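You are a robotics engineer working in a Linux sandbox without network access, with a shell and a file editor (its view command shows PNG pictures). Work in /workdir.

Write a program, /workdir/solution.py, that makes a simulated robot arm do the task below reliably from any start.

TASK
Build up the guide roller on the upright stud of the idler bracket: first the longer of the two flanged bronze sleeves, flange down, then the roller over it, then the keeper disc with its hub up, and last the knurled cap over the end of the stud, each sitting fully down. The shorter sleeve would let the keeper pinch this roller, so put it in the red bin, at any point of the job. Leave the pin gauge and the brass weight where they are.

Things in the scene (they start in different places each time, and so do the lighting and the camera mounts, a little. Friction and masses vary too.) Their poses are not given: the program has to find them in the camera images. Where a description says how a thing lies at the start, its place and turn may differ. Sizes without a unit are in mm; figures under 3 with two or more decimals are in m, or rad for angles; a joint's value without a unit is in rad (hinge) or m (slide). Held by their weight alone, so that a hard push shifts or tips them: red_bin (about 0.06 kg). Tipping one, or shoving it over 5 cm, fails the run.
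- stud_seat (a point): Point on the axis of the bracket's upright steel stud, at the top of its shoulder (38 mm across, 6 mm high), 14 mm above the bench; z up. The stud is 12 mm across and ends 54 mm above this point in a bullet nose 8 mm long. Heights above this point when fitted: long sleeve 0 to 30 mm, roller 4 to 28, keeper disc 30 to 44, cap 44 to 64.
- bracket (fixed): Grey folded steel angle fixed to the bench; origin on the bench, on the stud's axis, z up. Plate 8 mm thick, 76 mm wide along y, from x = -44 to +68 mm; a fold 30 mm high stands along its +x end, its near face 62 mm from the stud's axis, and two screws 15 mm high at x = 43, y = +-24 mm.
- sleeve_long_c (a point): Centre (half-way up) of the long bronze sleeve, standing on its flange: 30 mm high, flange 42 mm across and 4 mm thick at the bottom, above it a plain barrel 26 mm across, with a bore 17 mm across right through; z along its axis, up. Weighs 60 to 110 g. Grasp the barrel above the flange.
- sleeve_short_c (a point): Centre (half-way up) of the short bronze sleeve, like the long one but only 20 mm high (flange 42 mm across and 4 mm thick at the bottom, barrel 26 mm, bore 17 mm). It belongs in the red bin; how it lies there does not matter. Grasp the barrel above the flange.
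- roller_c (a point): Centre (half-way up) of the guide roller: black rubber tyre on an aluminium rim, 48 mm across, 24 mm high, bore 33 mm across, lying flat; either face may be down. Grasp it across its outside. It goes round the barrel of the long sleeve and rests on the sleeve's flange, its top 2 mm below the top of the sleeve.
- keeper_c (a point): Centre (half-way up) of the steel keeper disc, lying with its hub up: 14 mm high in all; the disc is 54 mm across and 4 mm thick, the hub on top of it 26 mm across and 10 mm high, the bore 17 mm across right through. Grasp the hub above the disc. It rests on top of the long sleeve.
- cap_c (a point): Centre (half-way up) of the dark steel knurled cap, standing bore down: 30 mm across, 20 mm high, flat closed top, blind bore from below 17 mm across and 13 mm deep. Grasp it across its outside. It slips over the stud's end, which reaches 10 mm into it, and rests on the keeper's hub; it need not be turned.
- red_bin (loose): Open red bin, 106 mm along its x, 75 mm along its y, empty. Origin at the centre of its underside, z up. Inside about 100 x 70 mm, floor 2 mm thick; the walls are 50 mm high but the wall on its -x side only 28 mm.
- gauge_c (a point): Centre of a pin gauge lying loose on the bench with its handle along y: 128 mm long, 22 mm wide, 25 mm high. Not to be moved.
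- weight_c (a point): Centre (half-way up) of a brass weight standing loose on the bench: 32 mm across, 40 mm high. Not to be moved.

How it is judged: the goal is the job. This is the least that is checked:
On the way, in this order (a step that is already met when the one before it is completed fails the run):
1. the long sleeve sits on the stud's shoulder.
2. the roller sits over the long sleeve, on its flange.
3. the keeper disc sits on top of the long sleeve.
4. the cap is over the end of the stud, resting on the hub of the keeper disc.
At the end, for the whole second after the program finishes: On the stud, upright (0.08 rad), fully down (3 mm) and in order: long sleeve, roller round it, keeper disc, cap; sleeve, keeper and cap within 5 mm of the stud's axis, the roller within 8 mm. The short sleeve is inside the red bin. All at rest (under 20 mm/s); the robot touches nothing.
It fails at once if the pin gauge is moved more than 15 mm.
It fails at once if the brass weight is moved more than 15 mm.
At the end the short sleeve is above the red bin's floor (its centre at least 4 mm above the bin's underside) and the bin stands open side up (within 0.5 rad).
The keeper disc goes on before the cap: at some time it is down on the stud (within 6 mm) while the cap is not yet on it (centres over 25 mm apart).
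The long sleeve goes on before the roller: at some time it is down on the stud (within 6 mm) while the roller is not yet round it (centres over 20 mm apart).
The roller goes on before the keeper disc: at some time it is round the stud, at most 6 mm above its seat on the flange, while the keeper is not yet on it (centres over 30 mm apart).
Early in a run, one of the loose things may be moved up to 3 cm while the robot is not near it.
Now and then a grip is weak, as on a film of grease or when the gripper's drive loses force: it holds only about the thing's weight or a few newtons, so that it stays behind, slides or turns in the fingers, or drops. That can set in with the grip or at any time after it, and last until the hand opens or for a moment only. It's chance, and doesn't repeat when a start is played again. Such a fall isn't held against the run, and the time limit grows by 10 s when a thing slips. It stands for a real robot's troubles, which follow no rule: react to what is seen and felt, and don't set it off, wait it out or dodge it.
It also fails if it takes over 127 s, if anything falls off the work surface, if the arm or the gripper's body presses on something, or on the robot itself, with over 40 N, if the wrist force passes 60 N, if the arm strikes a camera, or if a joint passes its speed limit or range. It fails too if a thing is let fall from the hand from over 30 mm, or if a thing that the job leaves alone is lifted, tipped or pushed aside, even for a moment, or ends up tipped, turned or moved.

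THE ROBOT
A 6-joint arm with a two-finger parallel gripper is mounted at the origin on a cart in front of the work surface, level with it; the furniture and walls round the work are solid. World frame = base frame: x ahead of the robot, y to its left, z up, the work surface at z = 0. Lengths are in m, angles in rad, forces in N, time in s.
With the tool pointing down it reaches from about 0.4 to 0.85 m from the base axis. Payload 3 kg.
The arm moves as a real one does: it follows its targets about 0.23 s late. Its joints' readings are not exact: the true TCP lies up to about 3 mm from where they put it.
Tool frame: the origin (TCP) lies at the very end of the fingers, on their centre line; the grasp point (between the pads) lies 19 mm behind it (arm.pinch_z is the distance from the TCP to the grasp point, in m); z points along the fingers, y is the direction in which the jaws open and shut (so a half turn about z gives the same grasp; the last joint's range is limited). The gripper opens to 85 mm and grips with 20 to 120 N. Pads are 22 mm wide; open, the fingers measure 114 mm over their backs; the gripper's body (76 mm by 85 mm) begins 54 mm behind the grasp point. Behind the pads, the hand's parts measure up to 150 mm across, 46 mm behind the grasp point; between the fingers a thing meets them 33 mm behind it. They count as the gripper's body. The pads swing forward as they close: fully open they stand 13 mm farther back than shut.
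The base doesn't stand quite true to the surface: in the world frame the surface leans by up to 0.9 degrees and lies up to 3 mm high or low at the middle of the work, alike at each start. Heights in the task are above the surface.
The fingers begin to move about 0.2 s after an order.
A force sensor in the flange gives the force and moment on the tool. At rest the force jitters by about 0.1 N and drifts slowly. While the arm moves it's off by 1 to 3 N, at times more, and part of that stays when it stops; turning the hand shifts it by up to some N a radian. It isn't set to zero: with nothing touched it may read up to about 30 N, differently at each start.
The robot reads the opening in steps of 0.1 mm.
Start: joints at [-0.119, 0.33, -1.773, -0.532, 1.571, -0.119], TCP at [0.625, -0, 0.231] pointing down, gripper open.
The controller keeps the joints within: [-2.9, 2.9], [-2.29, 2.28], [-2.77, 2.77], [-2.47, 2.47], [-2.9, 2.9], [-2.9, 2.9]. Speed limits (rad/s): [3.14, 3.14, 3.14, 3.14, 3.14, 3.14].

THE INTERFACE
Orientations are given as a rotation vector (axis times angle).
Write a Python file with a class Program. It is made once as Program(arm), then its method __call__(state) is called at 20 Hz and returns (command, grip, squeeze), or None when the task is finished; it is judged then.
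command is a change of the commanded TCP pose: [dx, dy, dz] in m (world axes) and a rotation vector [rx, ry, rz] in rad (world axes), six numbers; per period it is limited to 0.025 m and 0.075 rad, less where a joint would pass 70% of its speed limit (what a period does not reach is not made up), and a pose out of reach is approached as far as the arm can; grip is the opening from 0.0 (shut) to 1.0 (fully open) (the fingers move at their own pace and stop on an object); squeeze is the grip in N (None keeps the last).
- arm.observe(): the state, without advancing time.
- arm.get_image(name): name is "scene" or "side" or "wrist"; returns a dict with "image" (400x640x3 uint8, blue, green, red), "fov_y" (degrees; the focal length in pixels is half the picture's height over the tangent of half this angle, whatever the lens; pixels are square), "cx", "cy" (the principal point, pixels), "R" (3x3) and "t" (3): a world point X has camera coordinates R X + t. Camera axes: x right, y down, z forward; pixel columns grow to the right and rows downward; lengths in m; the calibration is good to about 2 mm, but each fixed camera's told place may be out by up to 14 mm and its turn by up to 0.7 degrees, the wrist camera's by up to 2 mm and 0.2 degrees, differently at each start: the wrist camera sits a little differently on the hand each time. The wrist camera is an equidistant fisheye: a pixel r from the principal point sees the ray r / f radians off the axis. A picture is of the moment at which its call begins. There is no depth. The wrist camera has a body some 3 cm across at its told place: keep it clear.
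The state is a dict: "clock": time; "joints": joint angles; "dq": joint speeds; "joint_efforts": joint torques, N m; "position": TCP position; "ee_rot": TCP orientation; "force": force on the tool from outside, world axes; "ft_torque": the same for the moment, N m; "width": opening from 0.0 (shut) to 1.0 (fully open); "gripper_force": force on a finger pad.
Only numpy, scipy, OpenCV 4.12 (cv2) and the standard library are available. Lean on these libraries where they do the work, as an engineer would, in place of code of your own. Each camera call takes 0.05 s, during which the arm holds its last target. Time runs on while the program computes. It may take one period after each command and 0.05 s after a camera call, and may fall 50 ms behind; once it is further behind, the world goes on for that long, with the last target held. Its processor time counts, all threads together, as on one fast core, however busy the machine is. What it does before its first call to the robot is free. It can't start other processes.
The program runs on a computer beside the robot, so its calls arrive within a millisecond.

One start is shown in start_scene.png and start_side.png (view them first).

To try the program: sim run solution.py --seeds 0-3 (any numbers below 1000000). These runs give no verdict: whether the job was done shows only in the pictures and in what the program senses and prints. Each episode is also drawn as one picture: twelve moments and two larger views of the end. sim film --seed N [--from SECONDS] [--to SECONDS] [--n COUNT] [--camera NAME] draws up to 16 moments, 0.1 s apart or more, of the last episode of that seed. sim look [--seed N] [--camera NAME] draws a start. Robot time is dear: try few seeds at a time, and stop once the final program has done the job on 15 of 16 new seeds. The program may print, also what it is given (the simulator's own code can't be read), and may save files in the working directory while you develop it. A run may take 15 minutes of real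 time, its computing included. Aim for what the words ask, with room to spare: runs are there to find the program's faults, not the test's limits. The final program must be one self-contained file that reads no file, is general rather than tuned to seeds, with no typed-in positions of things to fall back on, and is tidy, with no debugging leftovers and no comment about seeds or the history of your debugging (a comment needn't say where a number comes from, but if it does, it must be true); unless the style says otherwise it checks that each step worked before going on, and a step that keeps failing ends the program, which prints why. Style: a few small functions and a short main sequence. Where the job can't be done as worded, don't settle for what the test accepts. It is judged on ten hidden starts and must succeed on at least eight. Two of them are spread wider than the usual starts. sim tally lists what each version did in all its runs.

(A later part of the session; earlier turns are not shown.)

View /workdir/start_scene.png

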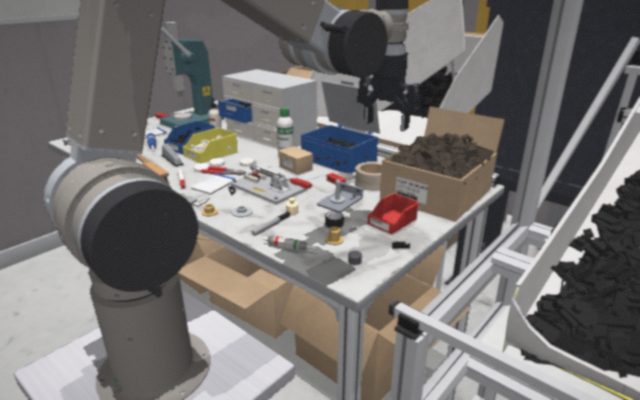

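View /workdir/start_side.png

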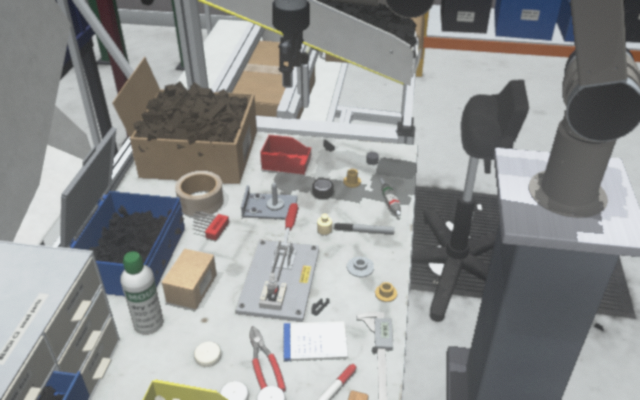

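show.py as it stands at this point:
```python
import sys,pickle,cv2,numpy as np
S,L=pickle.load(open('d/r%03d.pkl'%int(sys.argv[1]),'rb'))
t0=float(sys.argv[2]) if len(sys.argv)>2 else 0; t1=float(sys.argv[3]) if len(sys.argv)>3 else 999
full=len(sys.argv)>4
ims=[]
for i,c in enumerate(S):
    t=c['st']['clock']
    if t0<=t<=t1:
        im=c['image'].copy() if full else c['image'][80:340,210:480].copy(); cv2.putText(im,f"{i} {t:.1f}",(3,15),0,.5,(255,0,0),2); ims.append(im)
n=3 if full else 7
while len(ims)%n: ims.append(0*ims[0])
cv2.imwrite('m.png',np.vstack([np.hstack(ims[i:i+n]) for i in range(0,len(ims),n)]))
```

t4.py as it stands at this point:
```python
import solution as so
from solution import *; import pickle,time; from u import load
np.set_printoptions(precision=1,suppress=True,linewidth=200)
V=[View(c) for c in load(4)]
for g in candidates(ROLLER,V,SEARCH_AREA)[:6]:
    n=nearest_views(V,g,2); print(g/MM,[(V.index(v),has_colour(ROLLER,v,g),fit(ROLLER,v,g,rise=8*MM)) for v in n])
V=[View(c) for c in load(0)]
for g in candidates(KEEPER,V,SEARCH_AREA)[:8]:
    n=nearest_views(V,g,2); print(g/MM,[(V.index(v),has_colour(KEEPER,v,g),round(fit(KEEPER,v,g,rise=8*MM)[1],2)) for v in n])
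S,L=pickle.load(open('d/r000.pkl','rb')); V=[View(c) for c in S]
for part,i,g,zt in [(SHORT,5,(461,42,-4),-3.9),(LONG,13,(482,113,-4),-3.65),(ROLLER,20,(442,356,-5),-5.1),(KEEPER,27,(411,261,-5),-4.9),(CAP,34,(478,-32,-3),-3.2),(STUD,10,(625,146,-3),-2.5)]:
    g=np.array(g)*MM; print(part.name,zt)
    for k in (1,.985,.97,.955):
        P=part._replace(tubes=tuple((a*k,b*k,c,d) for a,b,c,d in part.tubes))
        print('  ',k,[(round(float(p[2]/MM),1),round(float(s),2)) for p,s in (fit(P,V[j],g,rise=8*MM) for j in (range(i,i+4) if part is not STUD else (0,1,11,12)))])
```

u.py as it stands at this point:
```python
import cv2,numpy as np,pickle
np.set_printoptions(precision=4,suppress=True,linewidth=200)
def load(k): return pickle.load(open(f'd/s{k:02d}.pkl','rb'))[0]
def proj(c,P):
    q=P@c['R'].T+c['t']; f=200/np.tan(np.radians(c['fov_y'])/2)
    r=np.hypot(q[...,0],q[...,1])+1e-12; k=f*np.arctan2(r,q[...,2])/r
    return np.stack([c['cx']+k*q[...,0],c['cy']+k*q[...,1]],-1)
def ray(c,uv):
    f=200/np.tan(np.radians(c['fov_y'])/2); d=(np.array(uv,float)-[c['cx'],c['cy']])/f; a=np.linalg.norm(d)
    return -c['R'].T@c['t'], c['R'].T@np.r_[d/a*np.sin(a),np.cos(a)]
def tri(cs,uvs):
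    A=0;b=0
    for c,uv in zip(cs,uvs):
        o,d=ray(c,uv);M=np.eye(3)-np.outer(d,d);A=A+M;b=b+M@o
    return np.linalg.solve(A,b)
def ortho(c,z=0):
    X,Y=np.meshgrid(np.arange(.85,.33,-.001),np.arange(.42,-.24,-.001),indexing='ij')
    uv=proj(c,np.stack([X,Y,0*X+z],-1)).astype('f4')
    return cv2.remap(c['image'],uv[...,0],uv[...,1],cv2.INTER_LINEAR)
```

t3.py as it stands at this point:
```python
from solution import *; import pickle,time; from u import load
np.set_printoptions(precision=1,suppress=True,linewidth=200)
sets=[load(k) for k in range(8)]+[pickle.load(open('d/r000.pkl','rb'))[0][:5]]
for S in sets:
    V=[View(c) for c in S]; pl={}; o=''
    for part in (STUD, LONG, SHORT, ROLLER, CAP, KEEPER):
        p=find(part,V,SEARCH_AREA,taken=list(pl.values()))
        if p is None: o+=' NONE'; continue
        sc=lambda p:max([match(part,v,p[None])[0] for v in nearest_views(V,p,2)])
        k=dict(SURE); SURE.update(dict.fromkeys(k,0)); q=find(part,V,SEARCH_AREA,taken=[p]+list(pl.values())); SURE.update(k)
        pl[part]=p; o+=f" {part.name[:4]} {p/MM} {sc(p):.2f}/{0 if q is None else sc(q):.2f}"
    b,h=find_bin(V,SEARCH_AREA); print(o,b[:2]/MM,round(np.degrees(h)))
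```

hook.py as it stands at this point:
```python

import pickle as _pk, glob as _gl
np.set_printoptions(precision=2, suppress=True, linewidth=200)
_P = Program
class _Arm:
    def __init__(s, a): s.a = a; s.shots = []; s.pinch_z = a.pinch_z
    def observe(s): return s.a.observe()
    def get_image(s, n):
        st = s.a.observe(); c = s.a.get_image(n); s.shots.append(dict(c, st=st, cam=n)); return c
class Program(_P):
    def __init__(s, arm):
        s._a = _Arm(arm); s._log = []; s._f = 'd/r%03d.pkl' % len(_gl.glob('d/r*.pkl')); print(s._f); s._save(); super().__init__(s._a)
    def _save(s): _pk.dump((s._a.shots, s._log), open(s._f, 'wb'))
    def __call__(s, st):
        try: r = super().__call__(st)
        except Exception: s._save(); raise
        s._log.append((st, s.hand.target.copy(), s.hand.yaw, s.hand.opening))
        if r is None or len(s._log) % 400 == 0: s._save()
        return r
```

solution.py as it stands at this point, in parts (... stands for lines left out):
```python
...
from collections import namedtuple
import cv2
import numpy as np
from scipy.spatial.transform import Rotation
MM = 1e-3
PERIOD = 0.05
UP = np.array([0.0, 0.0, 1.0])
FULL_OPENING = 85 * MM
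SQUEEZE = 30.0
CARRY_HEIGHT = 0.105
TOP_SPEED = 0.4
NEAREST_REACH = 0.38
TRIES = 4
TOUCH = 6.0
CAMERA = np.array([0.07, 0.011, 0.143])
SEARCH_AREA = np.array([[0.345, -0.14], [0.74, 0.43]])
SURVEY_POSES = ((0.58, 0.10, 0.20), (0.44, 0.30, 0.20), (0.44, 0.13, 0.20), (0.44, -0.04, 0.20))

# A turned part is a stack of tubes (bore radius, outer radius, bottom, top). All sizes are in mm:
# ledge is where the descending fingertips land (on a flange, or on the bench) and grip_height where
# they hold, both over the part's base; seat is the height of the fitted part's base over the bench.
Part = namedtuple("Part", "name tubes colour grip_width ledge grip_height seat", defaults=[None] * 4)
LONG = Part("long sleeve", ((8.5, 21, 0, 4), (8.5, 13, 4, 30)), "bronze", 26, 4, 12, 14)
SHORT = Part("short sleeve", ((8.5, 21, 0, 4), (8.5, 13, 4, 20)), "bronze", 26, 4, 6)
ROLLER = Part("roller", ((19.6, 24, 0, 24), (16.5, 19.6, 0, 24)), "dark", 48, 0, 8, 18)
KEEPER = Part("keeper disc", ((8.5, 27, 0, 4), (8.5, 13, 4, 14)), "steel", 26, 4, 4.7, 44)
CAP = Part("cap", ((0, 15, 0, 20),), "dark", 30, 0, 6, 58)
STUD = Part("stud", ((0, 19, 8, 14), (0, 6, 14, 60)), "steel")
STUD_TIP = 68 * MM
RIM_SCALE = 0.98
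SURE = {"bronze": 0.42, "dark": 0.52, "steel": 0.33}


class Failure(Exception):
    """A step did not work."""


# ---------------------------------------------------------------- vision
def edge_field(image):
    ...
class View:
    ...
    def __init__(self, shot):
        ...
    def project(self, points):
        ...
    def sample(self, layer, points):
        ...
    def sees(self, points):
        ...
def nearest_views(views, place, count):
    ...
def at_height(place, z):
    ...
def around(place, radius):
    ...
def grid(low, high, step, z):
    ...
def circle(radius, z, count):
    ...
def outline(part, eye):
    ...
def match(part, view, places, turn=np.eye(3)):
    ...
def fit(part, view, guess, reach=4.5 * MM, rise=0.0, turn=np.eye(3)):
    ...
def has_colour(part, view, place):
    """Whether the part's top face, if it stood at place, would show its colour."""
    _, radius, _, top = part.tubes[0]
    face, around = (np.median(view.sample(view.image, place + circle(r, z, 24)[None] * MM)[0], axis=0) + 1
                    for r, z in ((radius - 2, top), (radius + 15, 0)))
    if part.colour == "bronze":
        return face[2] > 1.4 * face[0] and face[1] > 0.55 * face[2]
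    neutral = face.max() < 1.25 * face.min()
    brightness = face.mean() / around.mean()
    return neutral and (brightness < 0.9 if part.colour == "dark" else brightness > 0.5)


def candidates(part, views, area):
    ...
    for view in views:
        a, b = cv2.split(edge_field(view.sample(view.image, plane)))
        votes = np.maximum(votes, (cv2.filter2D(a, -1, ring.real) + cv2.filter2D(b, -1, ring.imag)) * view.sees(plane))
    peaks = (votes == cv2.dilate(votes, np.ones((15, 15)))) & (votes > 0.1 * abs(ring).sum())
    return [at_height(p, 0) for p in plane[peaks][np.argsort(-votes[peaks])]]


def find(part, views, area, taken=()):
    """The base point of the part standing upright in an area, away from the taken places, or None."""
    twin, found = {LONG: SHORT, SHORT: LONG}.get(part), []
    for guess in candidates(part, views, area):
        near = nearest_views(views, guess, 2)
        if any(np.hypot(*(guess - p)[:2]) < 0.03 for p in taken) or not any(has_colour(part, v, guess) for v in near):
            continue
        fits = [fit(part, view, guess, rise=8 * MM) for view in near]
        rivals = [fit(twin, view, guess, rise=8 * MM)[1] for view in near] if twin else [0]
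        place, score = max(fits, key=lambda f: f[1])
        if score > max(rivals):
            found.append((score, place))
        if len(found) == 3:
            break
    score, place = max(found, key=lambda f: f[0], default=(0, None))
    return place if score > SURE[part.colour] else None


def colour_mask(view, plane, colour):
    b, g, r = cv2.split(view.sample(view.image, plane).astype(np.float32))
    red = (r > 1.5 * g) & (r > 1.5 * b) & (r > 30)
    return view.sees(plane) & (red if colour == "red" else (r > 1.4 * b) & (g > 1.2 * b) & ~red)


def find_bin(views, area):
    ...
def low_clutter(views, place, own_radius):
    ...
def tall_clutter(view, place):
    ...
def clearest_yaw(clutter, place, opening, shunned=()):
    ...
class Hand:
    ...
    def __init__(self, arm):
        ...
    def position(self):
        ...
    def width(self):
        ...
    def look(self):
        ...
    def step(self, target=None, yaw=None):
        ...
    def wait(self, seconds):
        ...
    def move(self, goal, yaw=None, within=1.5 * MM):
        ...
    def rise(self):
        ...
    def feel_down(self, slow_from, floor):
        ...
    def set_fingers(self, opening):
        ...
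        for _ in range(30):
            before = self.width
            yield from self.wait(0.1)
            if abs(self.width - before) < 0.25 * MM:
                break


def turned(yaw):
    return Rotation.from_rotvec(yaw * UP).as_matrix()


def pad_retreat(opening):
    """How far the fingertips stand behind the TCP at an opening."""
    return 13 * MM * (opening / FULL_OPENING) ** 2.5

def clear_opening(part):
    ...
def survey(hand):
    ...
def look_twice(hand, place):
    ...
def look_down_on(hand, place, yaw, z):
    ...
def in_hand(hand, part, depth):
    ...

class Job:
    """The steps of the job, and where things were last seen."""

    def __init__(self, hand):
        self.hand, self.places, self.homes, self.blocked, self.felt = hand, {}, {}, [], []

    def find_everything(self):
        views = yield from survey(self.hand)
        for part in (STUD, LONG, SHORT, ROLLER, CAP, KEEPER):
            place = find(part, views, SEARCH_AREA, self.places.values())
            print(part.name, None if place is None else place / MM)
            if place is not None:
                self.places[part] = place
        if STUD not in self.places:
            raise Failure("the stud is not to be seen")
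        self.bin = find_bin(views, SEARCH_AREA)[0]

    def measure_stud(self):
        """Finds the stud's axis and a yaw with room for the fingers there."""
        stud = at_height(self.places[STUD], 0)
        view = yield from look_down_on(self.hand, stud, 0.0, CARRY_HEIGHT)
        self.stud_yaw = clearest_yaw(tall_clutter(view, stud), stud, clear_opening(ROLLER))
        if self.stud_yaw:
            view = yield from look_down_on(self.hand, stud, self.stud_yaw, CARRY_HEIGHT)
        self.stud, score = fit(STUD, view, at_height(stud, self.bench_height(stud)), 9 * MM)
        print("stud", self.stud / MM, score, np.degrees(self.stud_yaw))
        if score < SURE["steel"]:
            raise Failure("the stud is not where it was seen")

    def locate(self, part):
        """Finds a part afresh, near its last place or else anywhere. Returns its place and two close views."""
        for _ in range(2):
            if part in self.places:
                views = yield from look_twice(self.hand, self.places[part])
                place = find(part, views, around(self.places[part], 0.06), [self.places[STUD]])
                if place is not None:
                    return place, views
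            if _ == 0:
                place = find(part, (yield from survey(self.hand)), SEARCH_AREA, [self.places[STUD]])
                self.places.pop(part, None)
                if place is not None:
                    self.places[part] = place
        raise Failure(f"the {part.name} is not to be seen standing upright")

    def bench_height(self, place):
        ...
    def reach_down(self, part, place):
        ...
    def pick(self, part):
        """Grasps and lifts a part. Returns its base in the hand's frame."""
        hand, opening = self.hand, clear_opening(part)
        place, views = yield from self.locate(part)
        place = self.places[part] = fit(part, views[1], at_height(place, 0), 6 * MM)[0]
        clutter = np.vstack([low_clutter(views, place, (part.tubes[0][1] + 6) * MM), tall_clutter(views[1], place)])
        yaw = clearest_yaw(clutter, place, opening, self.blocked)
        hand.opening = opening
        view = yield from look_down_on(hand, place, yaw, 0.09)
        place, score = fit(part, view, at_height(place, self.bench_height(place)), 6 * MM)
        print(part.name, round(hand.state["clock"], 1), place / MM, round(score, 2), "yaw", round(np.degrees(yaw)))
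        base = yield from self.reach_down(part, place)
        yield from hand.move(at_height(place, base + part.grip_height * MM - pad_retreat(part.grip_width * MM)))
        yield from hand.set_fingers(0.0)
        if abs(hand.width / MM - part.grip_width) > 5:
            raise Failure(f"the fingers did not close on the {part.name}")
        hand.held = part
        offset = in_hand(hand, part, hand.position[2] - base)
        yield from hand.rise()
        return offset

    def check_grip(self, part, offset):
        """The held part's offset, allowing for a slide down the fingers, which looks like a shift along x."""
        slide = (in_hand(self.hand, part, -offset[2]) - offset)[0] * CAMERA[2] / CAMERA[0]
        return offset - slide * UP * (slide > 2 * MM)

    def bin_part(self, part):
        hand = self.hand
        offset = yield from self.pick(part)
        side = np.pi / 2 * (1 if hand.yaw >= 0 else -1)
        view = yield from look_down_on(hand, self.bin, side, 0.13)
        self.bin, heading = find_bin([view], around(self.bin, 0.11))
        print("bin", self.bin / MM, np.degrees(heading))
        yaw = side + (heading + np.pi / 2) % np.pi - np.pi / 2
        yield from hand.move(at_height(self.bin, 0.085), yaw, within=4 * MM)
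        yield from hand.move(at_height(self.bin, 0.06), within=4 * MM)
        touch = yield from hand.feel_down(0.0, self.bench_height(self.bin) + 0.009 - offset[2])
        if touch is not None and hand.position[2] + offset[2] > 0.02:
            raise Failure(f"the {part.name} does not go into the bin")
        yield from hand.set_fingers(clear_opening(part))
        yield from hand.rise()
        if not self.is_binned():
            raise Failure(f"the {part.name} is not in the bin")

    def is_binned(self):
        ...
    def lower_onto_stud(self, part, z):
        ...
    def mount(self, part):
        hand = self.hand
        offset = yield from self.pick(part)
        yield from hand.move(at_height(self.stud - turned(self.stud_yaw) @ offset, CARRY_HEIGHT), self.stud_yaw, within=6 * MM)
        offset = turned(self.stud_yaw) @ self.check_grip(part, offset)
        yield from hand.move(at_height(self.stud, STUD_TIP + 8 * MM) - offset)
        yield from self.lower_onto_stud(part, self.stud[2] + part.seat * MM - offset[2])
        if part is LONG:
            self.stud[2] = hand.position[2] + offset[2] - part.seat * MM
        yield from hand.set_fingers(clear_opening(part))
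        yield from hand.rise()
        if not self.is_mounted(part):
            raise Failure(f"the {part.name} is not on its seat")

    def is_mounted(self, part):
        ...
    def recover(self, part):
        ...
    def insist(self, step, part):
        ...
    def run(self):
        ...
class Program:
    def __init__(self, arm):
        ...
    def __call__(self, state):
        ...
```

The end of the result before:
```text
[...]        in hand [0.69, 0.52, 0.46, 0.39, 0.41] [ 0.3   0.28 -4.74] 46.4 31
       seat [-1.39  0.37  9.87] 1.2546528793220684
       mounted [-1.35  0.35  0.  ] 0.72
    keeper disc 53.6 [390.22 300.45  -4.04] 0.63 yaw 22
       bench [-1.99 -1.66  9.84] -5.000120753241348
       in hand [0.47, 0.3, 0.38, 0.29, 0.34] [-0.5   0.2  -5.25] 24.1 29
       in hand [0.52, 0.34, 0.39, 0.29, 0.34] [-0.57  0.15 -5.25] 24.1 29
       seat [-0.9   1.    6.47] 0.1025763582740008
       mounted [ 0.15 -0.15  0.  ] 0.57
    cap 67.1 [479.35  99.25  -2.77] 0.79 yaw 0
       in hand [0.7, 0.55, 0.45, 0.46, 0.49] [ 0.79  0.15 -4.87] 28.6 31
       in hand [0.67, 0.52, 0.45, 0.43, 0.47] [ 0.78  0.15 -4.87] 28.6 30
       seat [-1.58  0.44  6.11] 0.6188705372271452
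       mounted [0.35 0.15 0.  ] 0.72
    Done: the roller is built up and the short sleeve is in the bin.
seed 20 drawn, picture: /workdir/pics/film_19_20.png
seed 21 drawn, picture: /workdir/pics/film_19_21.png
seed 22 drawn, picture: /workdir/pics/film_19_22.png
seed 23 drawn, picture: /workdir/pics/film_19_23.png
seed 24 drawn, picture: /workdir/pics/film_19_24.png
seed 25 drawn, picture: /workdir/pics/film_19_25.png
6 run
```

```bash
cd /workdir; python3 show.py 4 0 5 f; cp m.png m1.png; python3 show.py 8 0 5 f; python3 -c "
import cv2,numpy as np; cv2.imwrite('m.png',np.vstack([cv2.imread('m1.png'),cv2.imread('m.png')]))"; cat > t4.py <<'E'
from solution import *; import pickle
np.set_printoptions(precision=1,suppress=True,linewidth=200)
for k,part in ((4,STUD),(8,SHORT)):
  V=[View(c) for c in pickle.load(open('d/r%03d.pkl'%k,'rb'))[0][:5]]
  print(part.name)
  for g in candidates(part,V,SEARCH_AREA)[:10]:
    n=nearest_views(V,g,2); print(g/MM,[(V.index(v),bool(has_colour(part,v,g)),round(float(fit(part,v,g,rise=8*MM)[1]),2)) for v in n])
E
python3 t4.py
```

View /workdir/m.png

```text
stud
[475.5 -66.5   0. ] [(4, True, 0.42), (3, True, 0.28)]
[418.5 358.    0. ] [(2, False, 0.26), (3, False, 0.39)]
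[579.    8.5   0. ] [(4, False, 0.36), (1, False, 0.31)]
[528. 202.   0.] [(3, True, 0.44), (2, True, 0.25)]
[448.5 304.    0. ] [(2, True, 0.19), (3, False, 0.2)]
[618. 133.   0.] [(1, True, 0.56), (3, True, 0.54)]
[678.  329.5   0. ] [(1, True, 0.14), (0, True, 0.15)]
[415.5  43.    0. ] [(4, True, 0.14), (3, True, 0.17)]
[633.  -72.5   0. ] [(0, False, 0.13), (1, False, 0.12)]
[495.   89.5   0. ] [(3, True, 0.2), (4, True, 0.18)]
short sleeve
[504.  -18.5   0. ] [(4, True, 0.68), (3, True, 0.65)]
[462. 355.   0.] [(2, True, 0.59), (3, False, 0.01)]
[460.5 -92.    0. ] [(4, False, 0.41), (3, False, 0.32)]
[483. 346.   0.] [(2, False, -0.01), (3, True, 0.49)]
[534.  203.5   0. ] [(3, False, 0.39), (2, False, 0.36)]
[417. 136.   0.] [(3, False, 0.25), (4, False, 0.34)]
[648. -62.   0.] [(1, False, 0.25), (0, False, 0.29)]
[550.5  61.    0. ] [(4, False, 0.13), (3, False, 0.14)]
[441.  260.5   0. ] [(2, False, 0.22), (3, False, 0.32)]
[504.  398.5   0. ] [(2, False, 0.16), (3, False, 0.21)]
```

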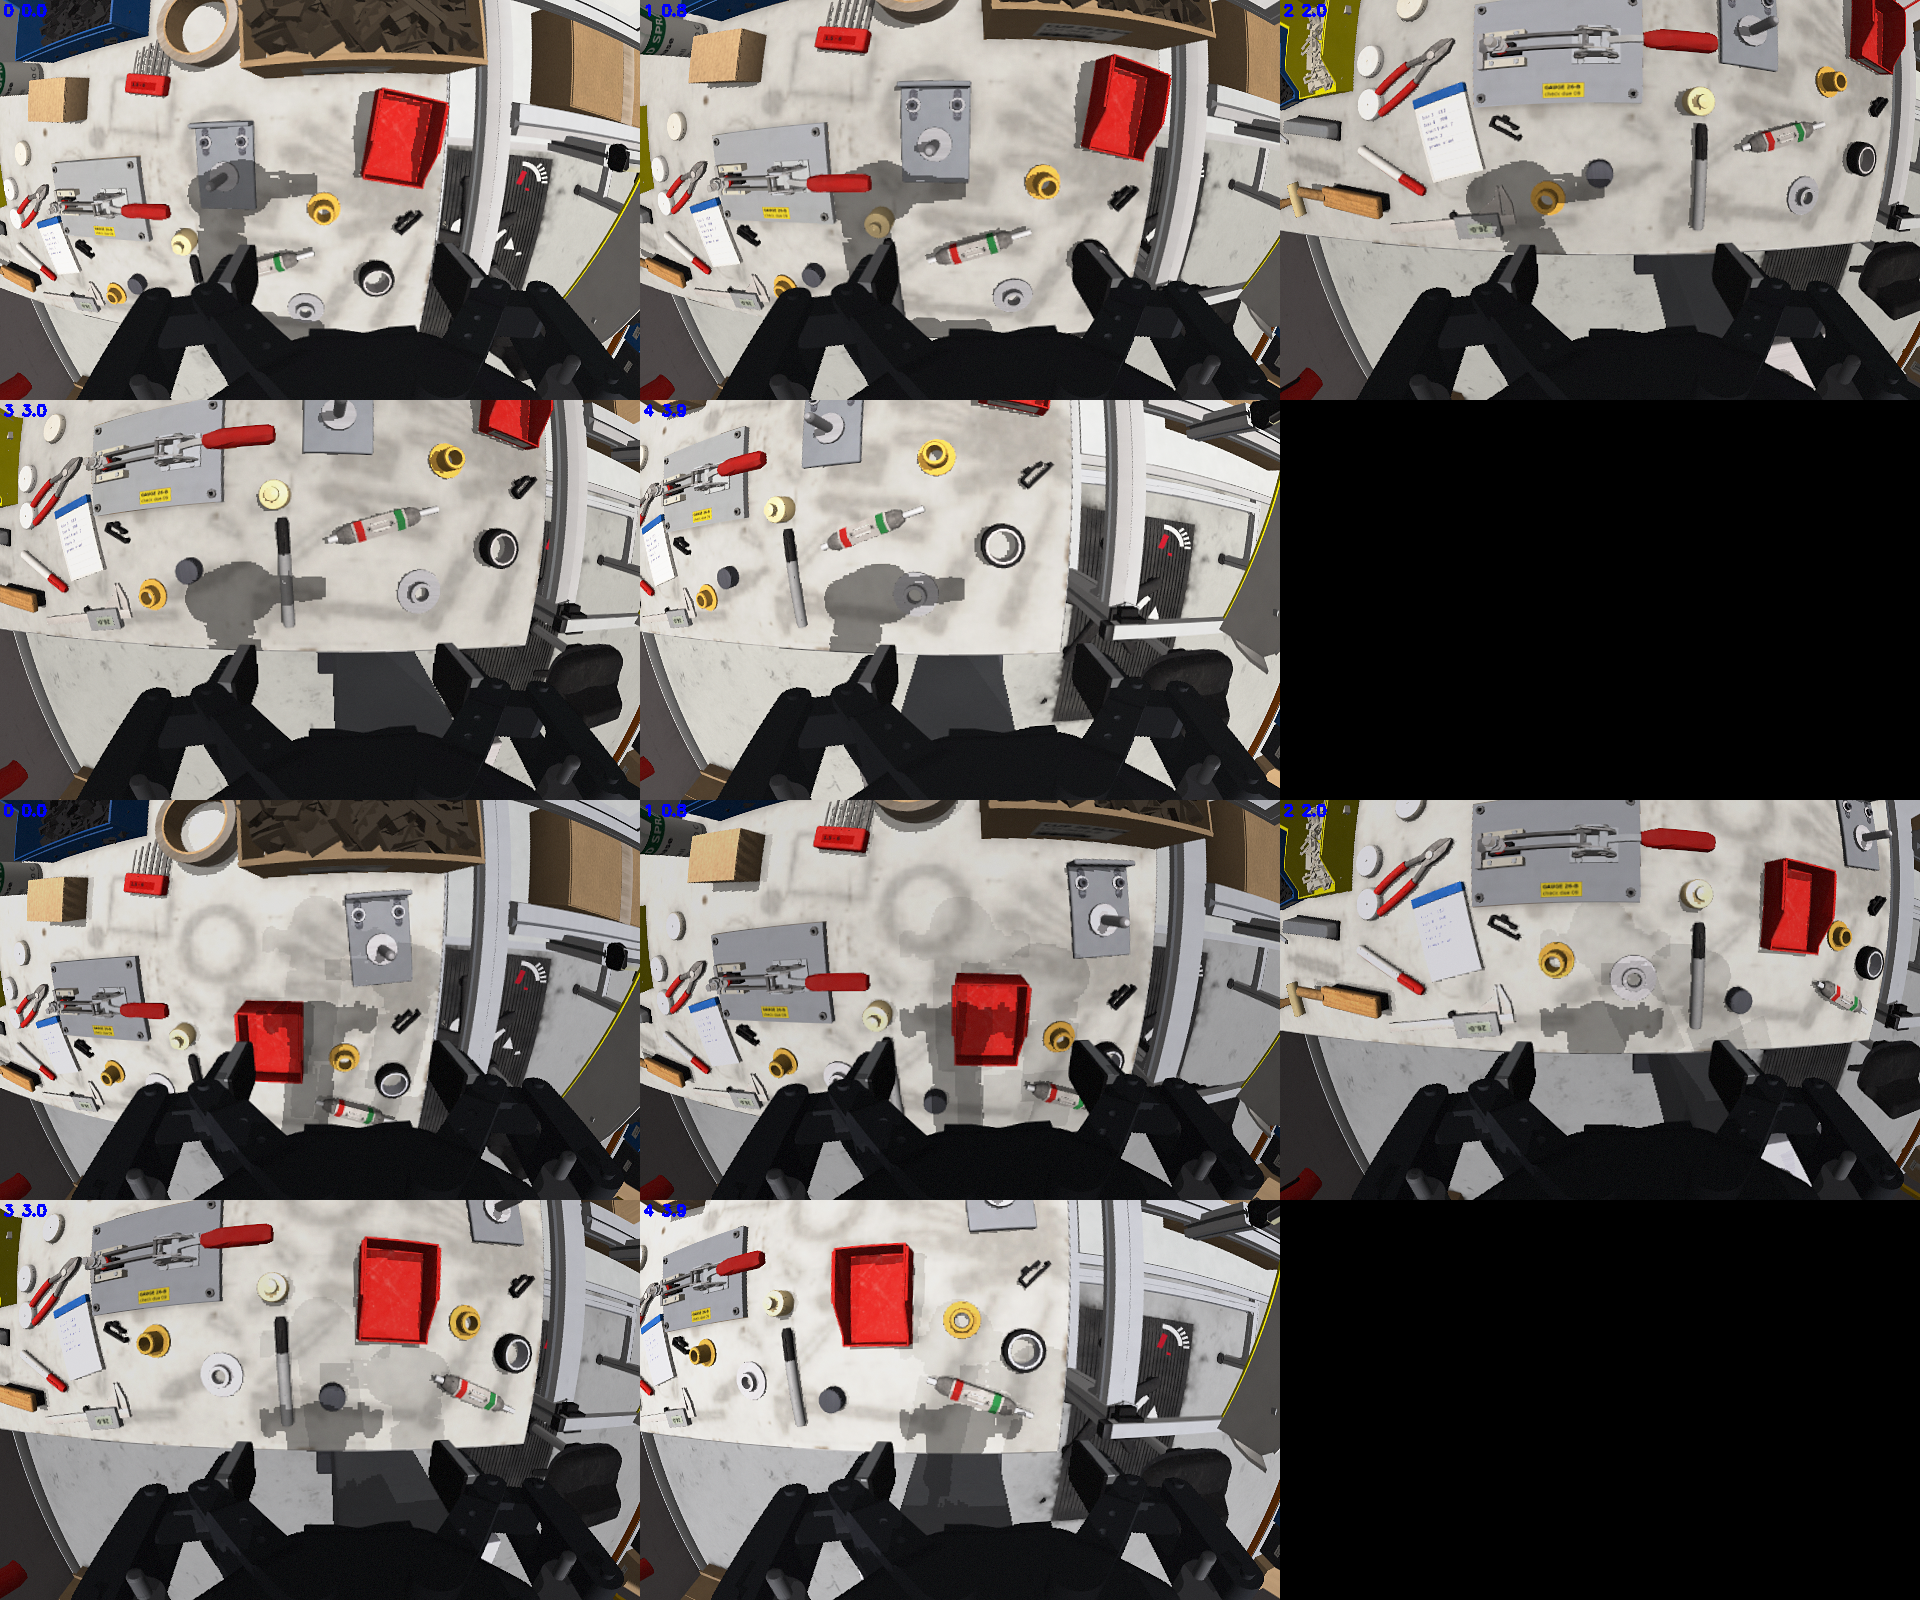

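```bash
cd /workdir; cat > ed.py <<'E'
s=open('solution.py').read()
def rep(a,b):
    global s
    assert s.count(a)==1,(s.count(a),a); s=s.replace(a,b)
def between(a,b,new):
    global s
    i=s.index(a); j=s.index(b,i); s=s[:i]+new+s[j:]
def save(): open('solution.py','w').write(s)
E
python3 - <<'E'
from ed import *
between("def find(","def colour_mask",'''def find(part, views, area, taken=()):
    """The base point of the part standing upright in an area, away from the taken places, or None."""
    twin, found = {LONG: SHORT, SHORT: LONG}.get(part), []
    for guess in candidates(part, views, area)[:16]:
        near = nearest_views(views, guess, 3 if twin else 2)
        if any(np.hypot(*(guess - p)[:2]) < 0.03 for p in taken) or not any(has_colour(part, v, guess) for v in near):
            continue
        places, scores = zip(*(fit(part, view, guess, rise=8 * MM) for view in near))
        if twin and sum(fit(twin, view, guess, rise=8 * MM)[1] for view in near) > sum(scores):
            continue
        # A loose part may have been moved between two views, so one good view of it is enough.
        found.append((np.mean(scores) if part is STUD else max(scores), places[np.argmax(scores)]))
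    score, place = max(found, key=lambda f: f[0], default=(0, None))
    return place if score > part.sure else None


''')
between("Part = namedtuple","RIM_SCALE",'''Part = namedtuple("Part", "name tubes colour sure grip_width ledge grip_height seat", defaults=[None] * 4)
LONG = Part("long sleeve", ((8.5, 21, 0, 4), (8.5, 13, 4, 30)), "bronze", 0.42, 26, 4, 12, 14)
SHORT = Part("short sleeve", ((8.5, 21, 0, 4), (8.5, 13, 4, 20)), "bronze", 0.42, 26, 4, 7)
ROLLER = Part("roller", ((19.6, 24, 0, 24), (16.5, 19.6, 0, 24)), "dark", 0.45, 48, 0, 8, 18)
KEEPER = Part("keeper disc", ((8.5, 27, 0, 4), (8.5, 13, 4, 14)), "steel", 0.32, 26, 4, 5.5, 44)
CAP = Part("cap", ((0, 15, 0, 20),), "dark", 0.55, 30, 0, 6, 58)
STUD = Part("stud", ((0, 19, 8, 14), (0, 6, 14, 60)), "steel", 0.43)
STUD_TIP = 68 * MM
''')
rep('SURE = {"bronze": 0.42, "dark": 0.52, "steel": 0.33}\n','')
rep('SURE["steel"]','STUD.sure')
rep('''        yield from hand.set_fingers(0.0)
        if abs(hand.width / MM - part.grip_width) > 5:
            raise Failure(f"the fingers did not close on the {part.name}")
        hand.held = part
        offset = in_hand(hand, part, hand.position[2] - base)
        yield from hand.rise()
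        return offset
''','''        yield from hand.grasp(part)
        seen = in_hand(hand, part, hand.position[2] - base)
        aimed = turned(yaw).T @ (place - hand.position)
        yield from hand.rise()
        return np.r_[(seen[0] + aimed[0]) / 2, seen[1:]], seen
''')
rep('''

def turned(''','''
    def grasp(self, part):
        """Shuts the fingers on a part, afresh if the grip feels weak."""
        for _ in range(TRIES):
            yield from self.set_fingers(0.0)
            if abs(self.width / MM - part.grip_width) > 5:
                raise Failure(f"the fingers did not close on the {part.name}")
            if self.state["gripper_force"] > SQUEEZE / 2:
                self.held = part
                return
            yield from self.set_fingers(clear_opening(part))
        raise Failure(f"the grip on the {part.name} stays weak")


def turned(''')
rep("def check_grip(self, part, offset):","def check_grip(self, part, offset, seen):")
rep("(in_hand(self.hand, part, -offset[2]) - offset)[0]","(in_hand(self.hand, part, -seen[2]) - seen)[0]")
rep("        offset = yield from self.pick(part)\n        side","        offset, _ = yield from self.pick(part)\n        side")
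rep("offset = yield from self.pick(part)","offset, seen = yield from self.pick(part)")
rep("self.check_grip(part, offset)","self.check_grip(part, offset, seen)")
save()
E
sed -i "s|s._f = 'd/r%03d.pkl' % len(_gl.glob('d/r\*.pkl'))|s._f = _new()|" hook.py; cat >> hook.py <<'E'
def _new():
    k = 0
    while True:
        try: open('d/r%03d.pkl' % k, 'x').close(); return 'd/r%03d.pkl' % k
        except FileExistsError: k += 1
E
cat > t3.py <<'E'
from solution import *; import pickle,time,glob,sys; from u import load
np.set_printoptions(precision=0,suppress=True,linewidth=200)
for f in sorted(glob.glob('d/r*.pkl'))[int(sys.argv[1]):]:
    S=pickle.load(open(f,'rb'))[0][:5]
    if len(S)<5: continue
    V=[View(c) for c in S]; pl={}; o=f[2:6]
    for part in (STUD, LONG, SHORT, ROLLER, CAP, KEEPER):
        p=find(part,V,SEARCH_AREA,taken=list(pl.values()))
        if p is None: o+=' NONE'; continue
        agg=np.mean if part is STUD else max
        sc=lambda p,part=part,n=2,agg=agg:agg([fit(part,v,at_height(p,0),rise=8*MM)[1] for v in nearest_views(V,p,n)] or [0])
        q=find(part._replace(sure=0),V,SEARCH_AREA,taken=[p]+list(pl.values()))
        pl[part]=p; o+=f" | {part.name[:4]} {p[:2]/MM} {sc(p):.2f}/{0 if q is None else sc(q):.2f}"
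        if part in (LONG,SHORT): o+=f" d{sc(p,part,3,sum)-sc(p,LONG if part is SHORT else SHORT,3,sum):.2f}"
    b,h=find_bin(V,SEARCH_AREA); print(o,b[:2]/MM)
E
python3 t3.py 0
```

```text
r000 | stud [625. 147.] 0.61/0.37 | long [481. 112.] 0.66/0.55 d0.13 | shor [458.  41.] 0.65/0.00 d0.32 | roll [440. 357.] 0.75/0.17 | cap [477. -33.] 0.78/0.35 | keep [407. 260.] 0.54/0.21 [627.  34.]
r001 | stud [625.  78.] 0.61/0.36 | long [459.  45.] 0.68/0.60 d0.36 | shor [433. 368.] 0.66/0.00 d0.48 | roll [496.  78.] 0.73/0.24 | cap [431. -35.] 0.78/0.34 | keep [400. 280.] 0.50/0.17 [630. 188.]
r002 | stud [617. 160.] 0.63/0.45 | long [450.  31.] 0.68/0.51 d0.42 | shor [411. 298.] 0.66/0.00 d0.48 | roll [502. -24.] 0.73/0.00 | cap [488. -94.] 0.75/0.31 | keep [383. 362.] 0.47/0.17 [623.  35.]
r003 | stud [628. -38.] 0.65/0.35 | long [474. 333.] 0.69/0.57 d0.27 | shor [500. -62.] 0.66/0.00 d0.31 | roll [439.  21.] 0.76/0.17 | cap [422. 104.] 0.74/0.26 | keep [403. 257.] 0.43/0.17 [584.  81.]
r004 | stud [618. 133.] 0.55/0.36 | long [575.  11.] 0.65/0.54 d0.32 | shor [413. 374.] 0.62/0.21 d0.34 | roll [477. -62.] 0.77/0.17 | cap [446. 307.] 0.69/0.33 | keep [421.  35.] 0.43/0.26 [665. -82.]
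r005 | stud [632.  33.] 0.60/0.36 | long [530.  46.] 0.66/0.54 d0.25 | shor [466.  -7.] 0.60/0.17 d0.26 | roll [467. 306.] 0.78/0.23 | cap [409. -98.] 0.72/0.38 | keep [378. 351.] 0.51/0.19 [636. 191.]
r006 | stud [647. 122.] 0.48/0.40 | long [554. -27.] 0.63/0.58 d0.27 | shor [528. 134.] 0.60/0.16 d0.21 | roll [455.  38.] 0.74/0.18 | cap [385. 361.] 0.68/0.41 | keep [513.  49.] 0.52/0.18 [654. -69.]
r007 | stud [652. -66.] 0.63/0.33 | long [509. -38.] 0.71/0.55 d0.23 | shor [412. 262.] 0.64/0.00 d0.44 | roll [420. 353.] 0.75/0.00 | cap [460.  26.] 0.73/0.32 | keep [542. 120.] 0.63/0.22 [664.  76.]
r008 | stud [650. -62.] 0.64/0.22 | long [484. 352.] 0.69/0.70 d0.39 | shor [504. -18.] 0.68/0.00 d0.25 | roll [471. -86.] 0.74/0.25 | cap [414. 138.] 0.71/0.44 | keep [438. 272.] 0.48/0.19 [534.  73.]
r009 | stud [630. -72.] 0.56/0.25 | long [468. 301.] 0.65/0.54 d0.40 | shor [485.  28.] 0.65/0.00 d0.35 | roll [409. 131.] 0.75/0.22 | cap [478.  99.] 0.74/0.29 | keep [387. 303.] 0.55/0.20 [632.  79.]
```

```bash
cd /workdir; python3 - <<'E'
from ed import *
rep("    _, radius, _, top = part.tubes[0]\n    face,","    bore, radius, _, top = part.tubes[0]\n    face,")
rep("((radius - 2, top), (radius + 15, 0))","(((bore + 2 * radius) / 3, top), (radius + 15, 0))")
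rep('"steel", 0.43)','"steel", 0.38)')
between("    def find_everything","    def locate",'''    def find_everything(self):
        self.overview = yield from survey(self.hand)
        for part in (LONG, SHORT, ROLLER, CAP, STUD, KEEPER):
            place = find(part, self.overview, SEARCH_AREA, self.places.values())
            if place is not None:
                self.places[part] = place
        if STUD not in self.places:
            raise Failure("the stud is not to be seen")
        self.bin = find_bin(self.overview, SEARCH_AREA)[0]

    def measure_stud(self):
        """Finds the stud's axis from close by, and a yaw with room for the fingers there."""
        taken, guess = list(self.places.values()), self.places[STUD]
        while guess is not None:
            guess = at_height(guess, self.bench_height(guess))
            view = yield from look_down_on(self.hand, guess, 0.0, CARRY_HEIGHT)
            self.stud_yaw = clearest_yaw(tall_clutter(view, guess), guess, clear_opening(ROLLER))
            if self.stud_yaw:
                view = yield from look_down_on(self.hand, guess, self.stud_yaw, CARRY_HEIGHT)
            self.stud, score = fit(STUD, view, guess, 9 * MM)
            print("stud", self.stud / MM, score, np.degrees(self.stud_yaw))
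            if score > 0.46:
                self.places[STUD] = self.stud
                return
            taken.append(guess)
            guess = find(STUD, self.overview, SEARCH_AREA, taken)
        raise Failure("nothing looks like the stud from close by")

''')
save()
E
python3 t3.py 0 | cut -c1-400 | sed 's/| long.*| roll/| roll/'; cat > inj.py <<'E'

_P2 = Program
class Program(_P2):
    done = set(); left = 0
    def __call__(s, st):
        r = super().__call__(st)
        h = s.hand
        if h.held and h.held.name not in s.done and h.held.name in WHO and st['position'][2] > 0.1 and st['position'][0] > XAT:
            s.done.add(h.held.name); s.left = 3; print('INJECT', h.held.name, st['clock'], st['position'] * 1e3)
        if s.left and r is not None:
            s.left -= 1; r = (r[0], st['width'] + 0.1, r[2])
        return r
E
(cat solution.py hook.py inj.py; echo 'WHO=("long sleeve","cap","roller");XAT=0.53') > devi.py; sim run devi.py --seeds 24
```

```text
r000 | stud [625. 147.] 0.61/0.37 | roll [440. 357.] 0.75/0.17 | cap [477. -33.] 0.78/0.35 | keep [407. 260.] 0.54/0.21 [627.  34.]
r001 | stud [625.  78.] 0.61/0.36 | roll [496.  78.] 0.73/0.17 | cap [431. -35.] 0.78/0.33 | keep [400. 280.] 0.50/0.17 [630. 188.]
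r002 | stud [617. 160.] 0.63/0.45 | roll [502. -24.] 0.73/0.00 | cap [488. -94.] 0.75/0.31 | keep [383. 362.] 0.47/0.17 [623.  35.]
r003 | stud [628. -38.] 0.65/0.32 | roll [439.  21.] 0.76/0.17 | cap [422. 104.] 0.74/0.26 | keep [403. 257.] 0.43/0.17 [584.  81.]
r004 | stud [618. 133.] 0.55/0.33 | roll [477. -62.] 0.77/0.19 | cap [446. 307.] 0.69/0.33 | keep [421.  35.] 0.43/0.26 [665. -82.]
r005 | stud [632.  33.] 0.60/0.36 | roll [467. 306.] 0.78/0.23 | cap [409. -98.] 0.72/0.29 | keep [378. 351.] 0.51/0.19 [636. 191.]
r006 | stud [647. 122.] 0.48/0.40 | roll [455.  38.] 0.74/0.18 | cap [385. 361.] 0.68/0.41 | keep [513.  49.] 0.52/0.18 [654. -69.]
r007 | stud [652. -66.] 0.63/0.23 | roll [420. 353.] 0.75/0.00 | cap [460.  26.] 0.73/0.29 | keep [542. 120.] 0.63/0.22 [664.  76.]
r008 | stud [650. -62.] 0.64/0.22 | roll [471. -86.] 0.74/0.25 | cap [414. 138.] 0.71/0.44 | keep [438. 272.] 0.48/0.19 [534.  73.]
r009 | stud [630. -72.] 0.56/0.25 | roll [409. 131.] 0.75/0.19 | cap [478.  99.] 0.74/0.29 | keep [387. 303.] 0.55/0.20 [632.  79.]
seed 24: ran (117.08 s, 1.78 s of it while the program computed)
  peaks (forces smoothed over 0.04 s; joint_speed as a share of its limit): {'wrist_N': 34.08, 'joint_speed': 0.59}
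  printed:
    d/r010.pkl
    short sleeve 8.0 [501.89 -16.4    0.  ] 0.67 yaw 75
       bench [-1.87 -0.02  6.45] -2.3081853907642094
       in hand [0.55, 0.45, 0.42, 0.42, 0.4] [ 0.8   0.62 -7.2 ] 24.6 29
    bin [531.  75.   0.] 180.0
       bronze 1090
    stud [651.41 -59.69  -2.31] 0.6796856556944355 0.0
    long sleeve 24.5 [485.05 355.22  -2.31] 0.66 yaw -15
       bench [-1.5  -1.2   8.38] -4.008177904243682
       in hand [0.59, 0.46, 0.38, 0.4, 0.36] [  0.71   0.24 -12.17] 24.0 31
    INJECT long sleeve 30.7833 [533.24 241.9  106.01]
    31.2 s: the long sleeve slipped out of the fingers
       mounted [ 1.  -3.5  0. ] 0.12
    long sleeve 36.2 [571.99 137.49  -2.31] 0.67 yaw 82
       bench [-3.33  0.03  9.61] -1.9833786391028683
       in hand [0.57, 0.45, 0.38, 0.38, 0.35] [  1.02   0.31 -12.19] 24.0 31
       in hand [0.53, 0.42, 0.38, 0.36, 0.31] [  1.03   0.3  -12.19] 24.0 31
       seat [-1.89  0.22  6.62] 2.3411612117627856
       mounted [-0.35  0.3   0.  ] 0.59
    roller 51.9 [471.83 -88.15  -2.31] 0.78 yaw -45
       in hand [0.67, 0.51, 0.45, 0.37, 0.43] [ 0.31  0.49 -4.56] 46.6 31
    INJECT roller 56.65 [536.61 -83.9  110.05]
    57.1 s: the roller slipped out of the fingers
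       mounted [6.15 0.85 0.  ] 0.22
    roller 60.3 [576.46 -66.8   -2.31] 0.77 yaw 22
       bench [-11.57   0.7   16.53] -1.010795835891292
       in hand [0.67, 0.5, 0.46, 0.38, 0.41] [ 0.4   0.52 -5.93] 47.0 30
       in hand [0.7, 0.52, 0.46, 0.37, 0.42] [ 0.43  0.5  -5.93] 46.9 31
       seat [-0.99  0.79  7.69] -0.03790474343529429
       mounted [-0.5   0.15  0.  ] 0.71
    keeper disc 76.5 [439.56 266.22  -4.01] 0.51 yaw -75
       bench [-1.5  -0.25  6.3 ] -4.296290593274434
       in hand [0.48, 0.35, 0.38, 0.3, 0.34] [ 0.01  0.54 -6.14] 24.0 29
       in hand [0.52, 0.34, 0.41, 0.28, 0.39] [-0.06  0.48 -6.14] 24.0 29
       seat [-1.25  1.58  6.95] 0.05484438574392125
       mounted [-0.15  0.    0.  ] 0.56
    cap 91.0 [412.4  140.65  -4.3 ] 0.74 yaw 75
       in hand [0.69, 0.58, 0.58, 0.49, 0.5] [ 1.46  0.64 -4.87] 28.4 30
    INJECT cap 96.35 [541.54  38.43 109.93]
    96.8 s: the cap slipped out of the fingers
       mounted [0.35 0.35 0.  ] 0.26
    102.9 s: the cap is not to be seen standing upright
    109.2 s: the cap is not to be seen standing upright
    115.6 s: the cap is not to be seen standing upright
    Stopped: gave up on the cap after 4 tries
seed 24 drawn, picture: /workdir/pics/film_20_24.png
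1 run
```

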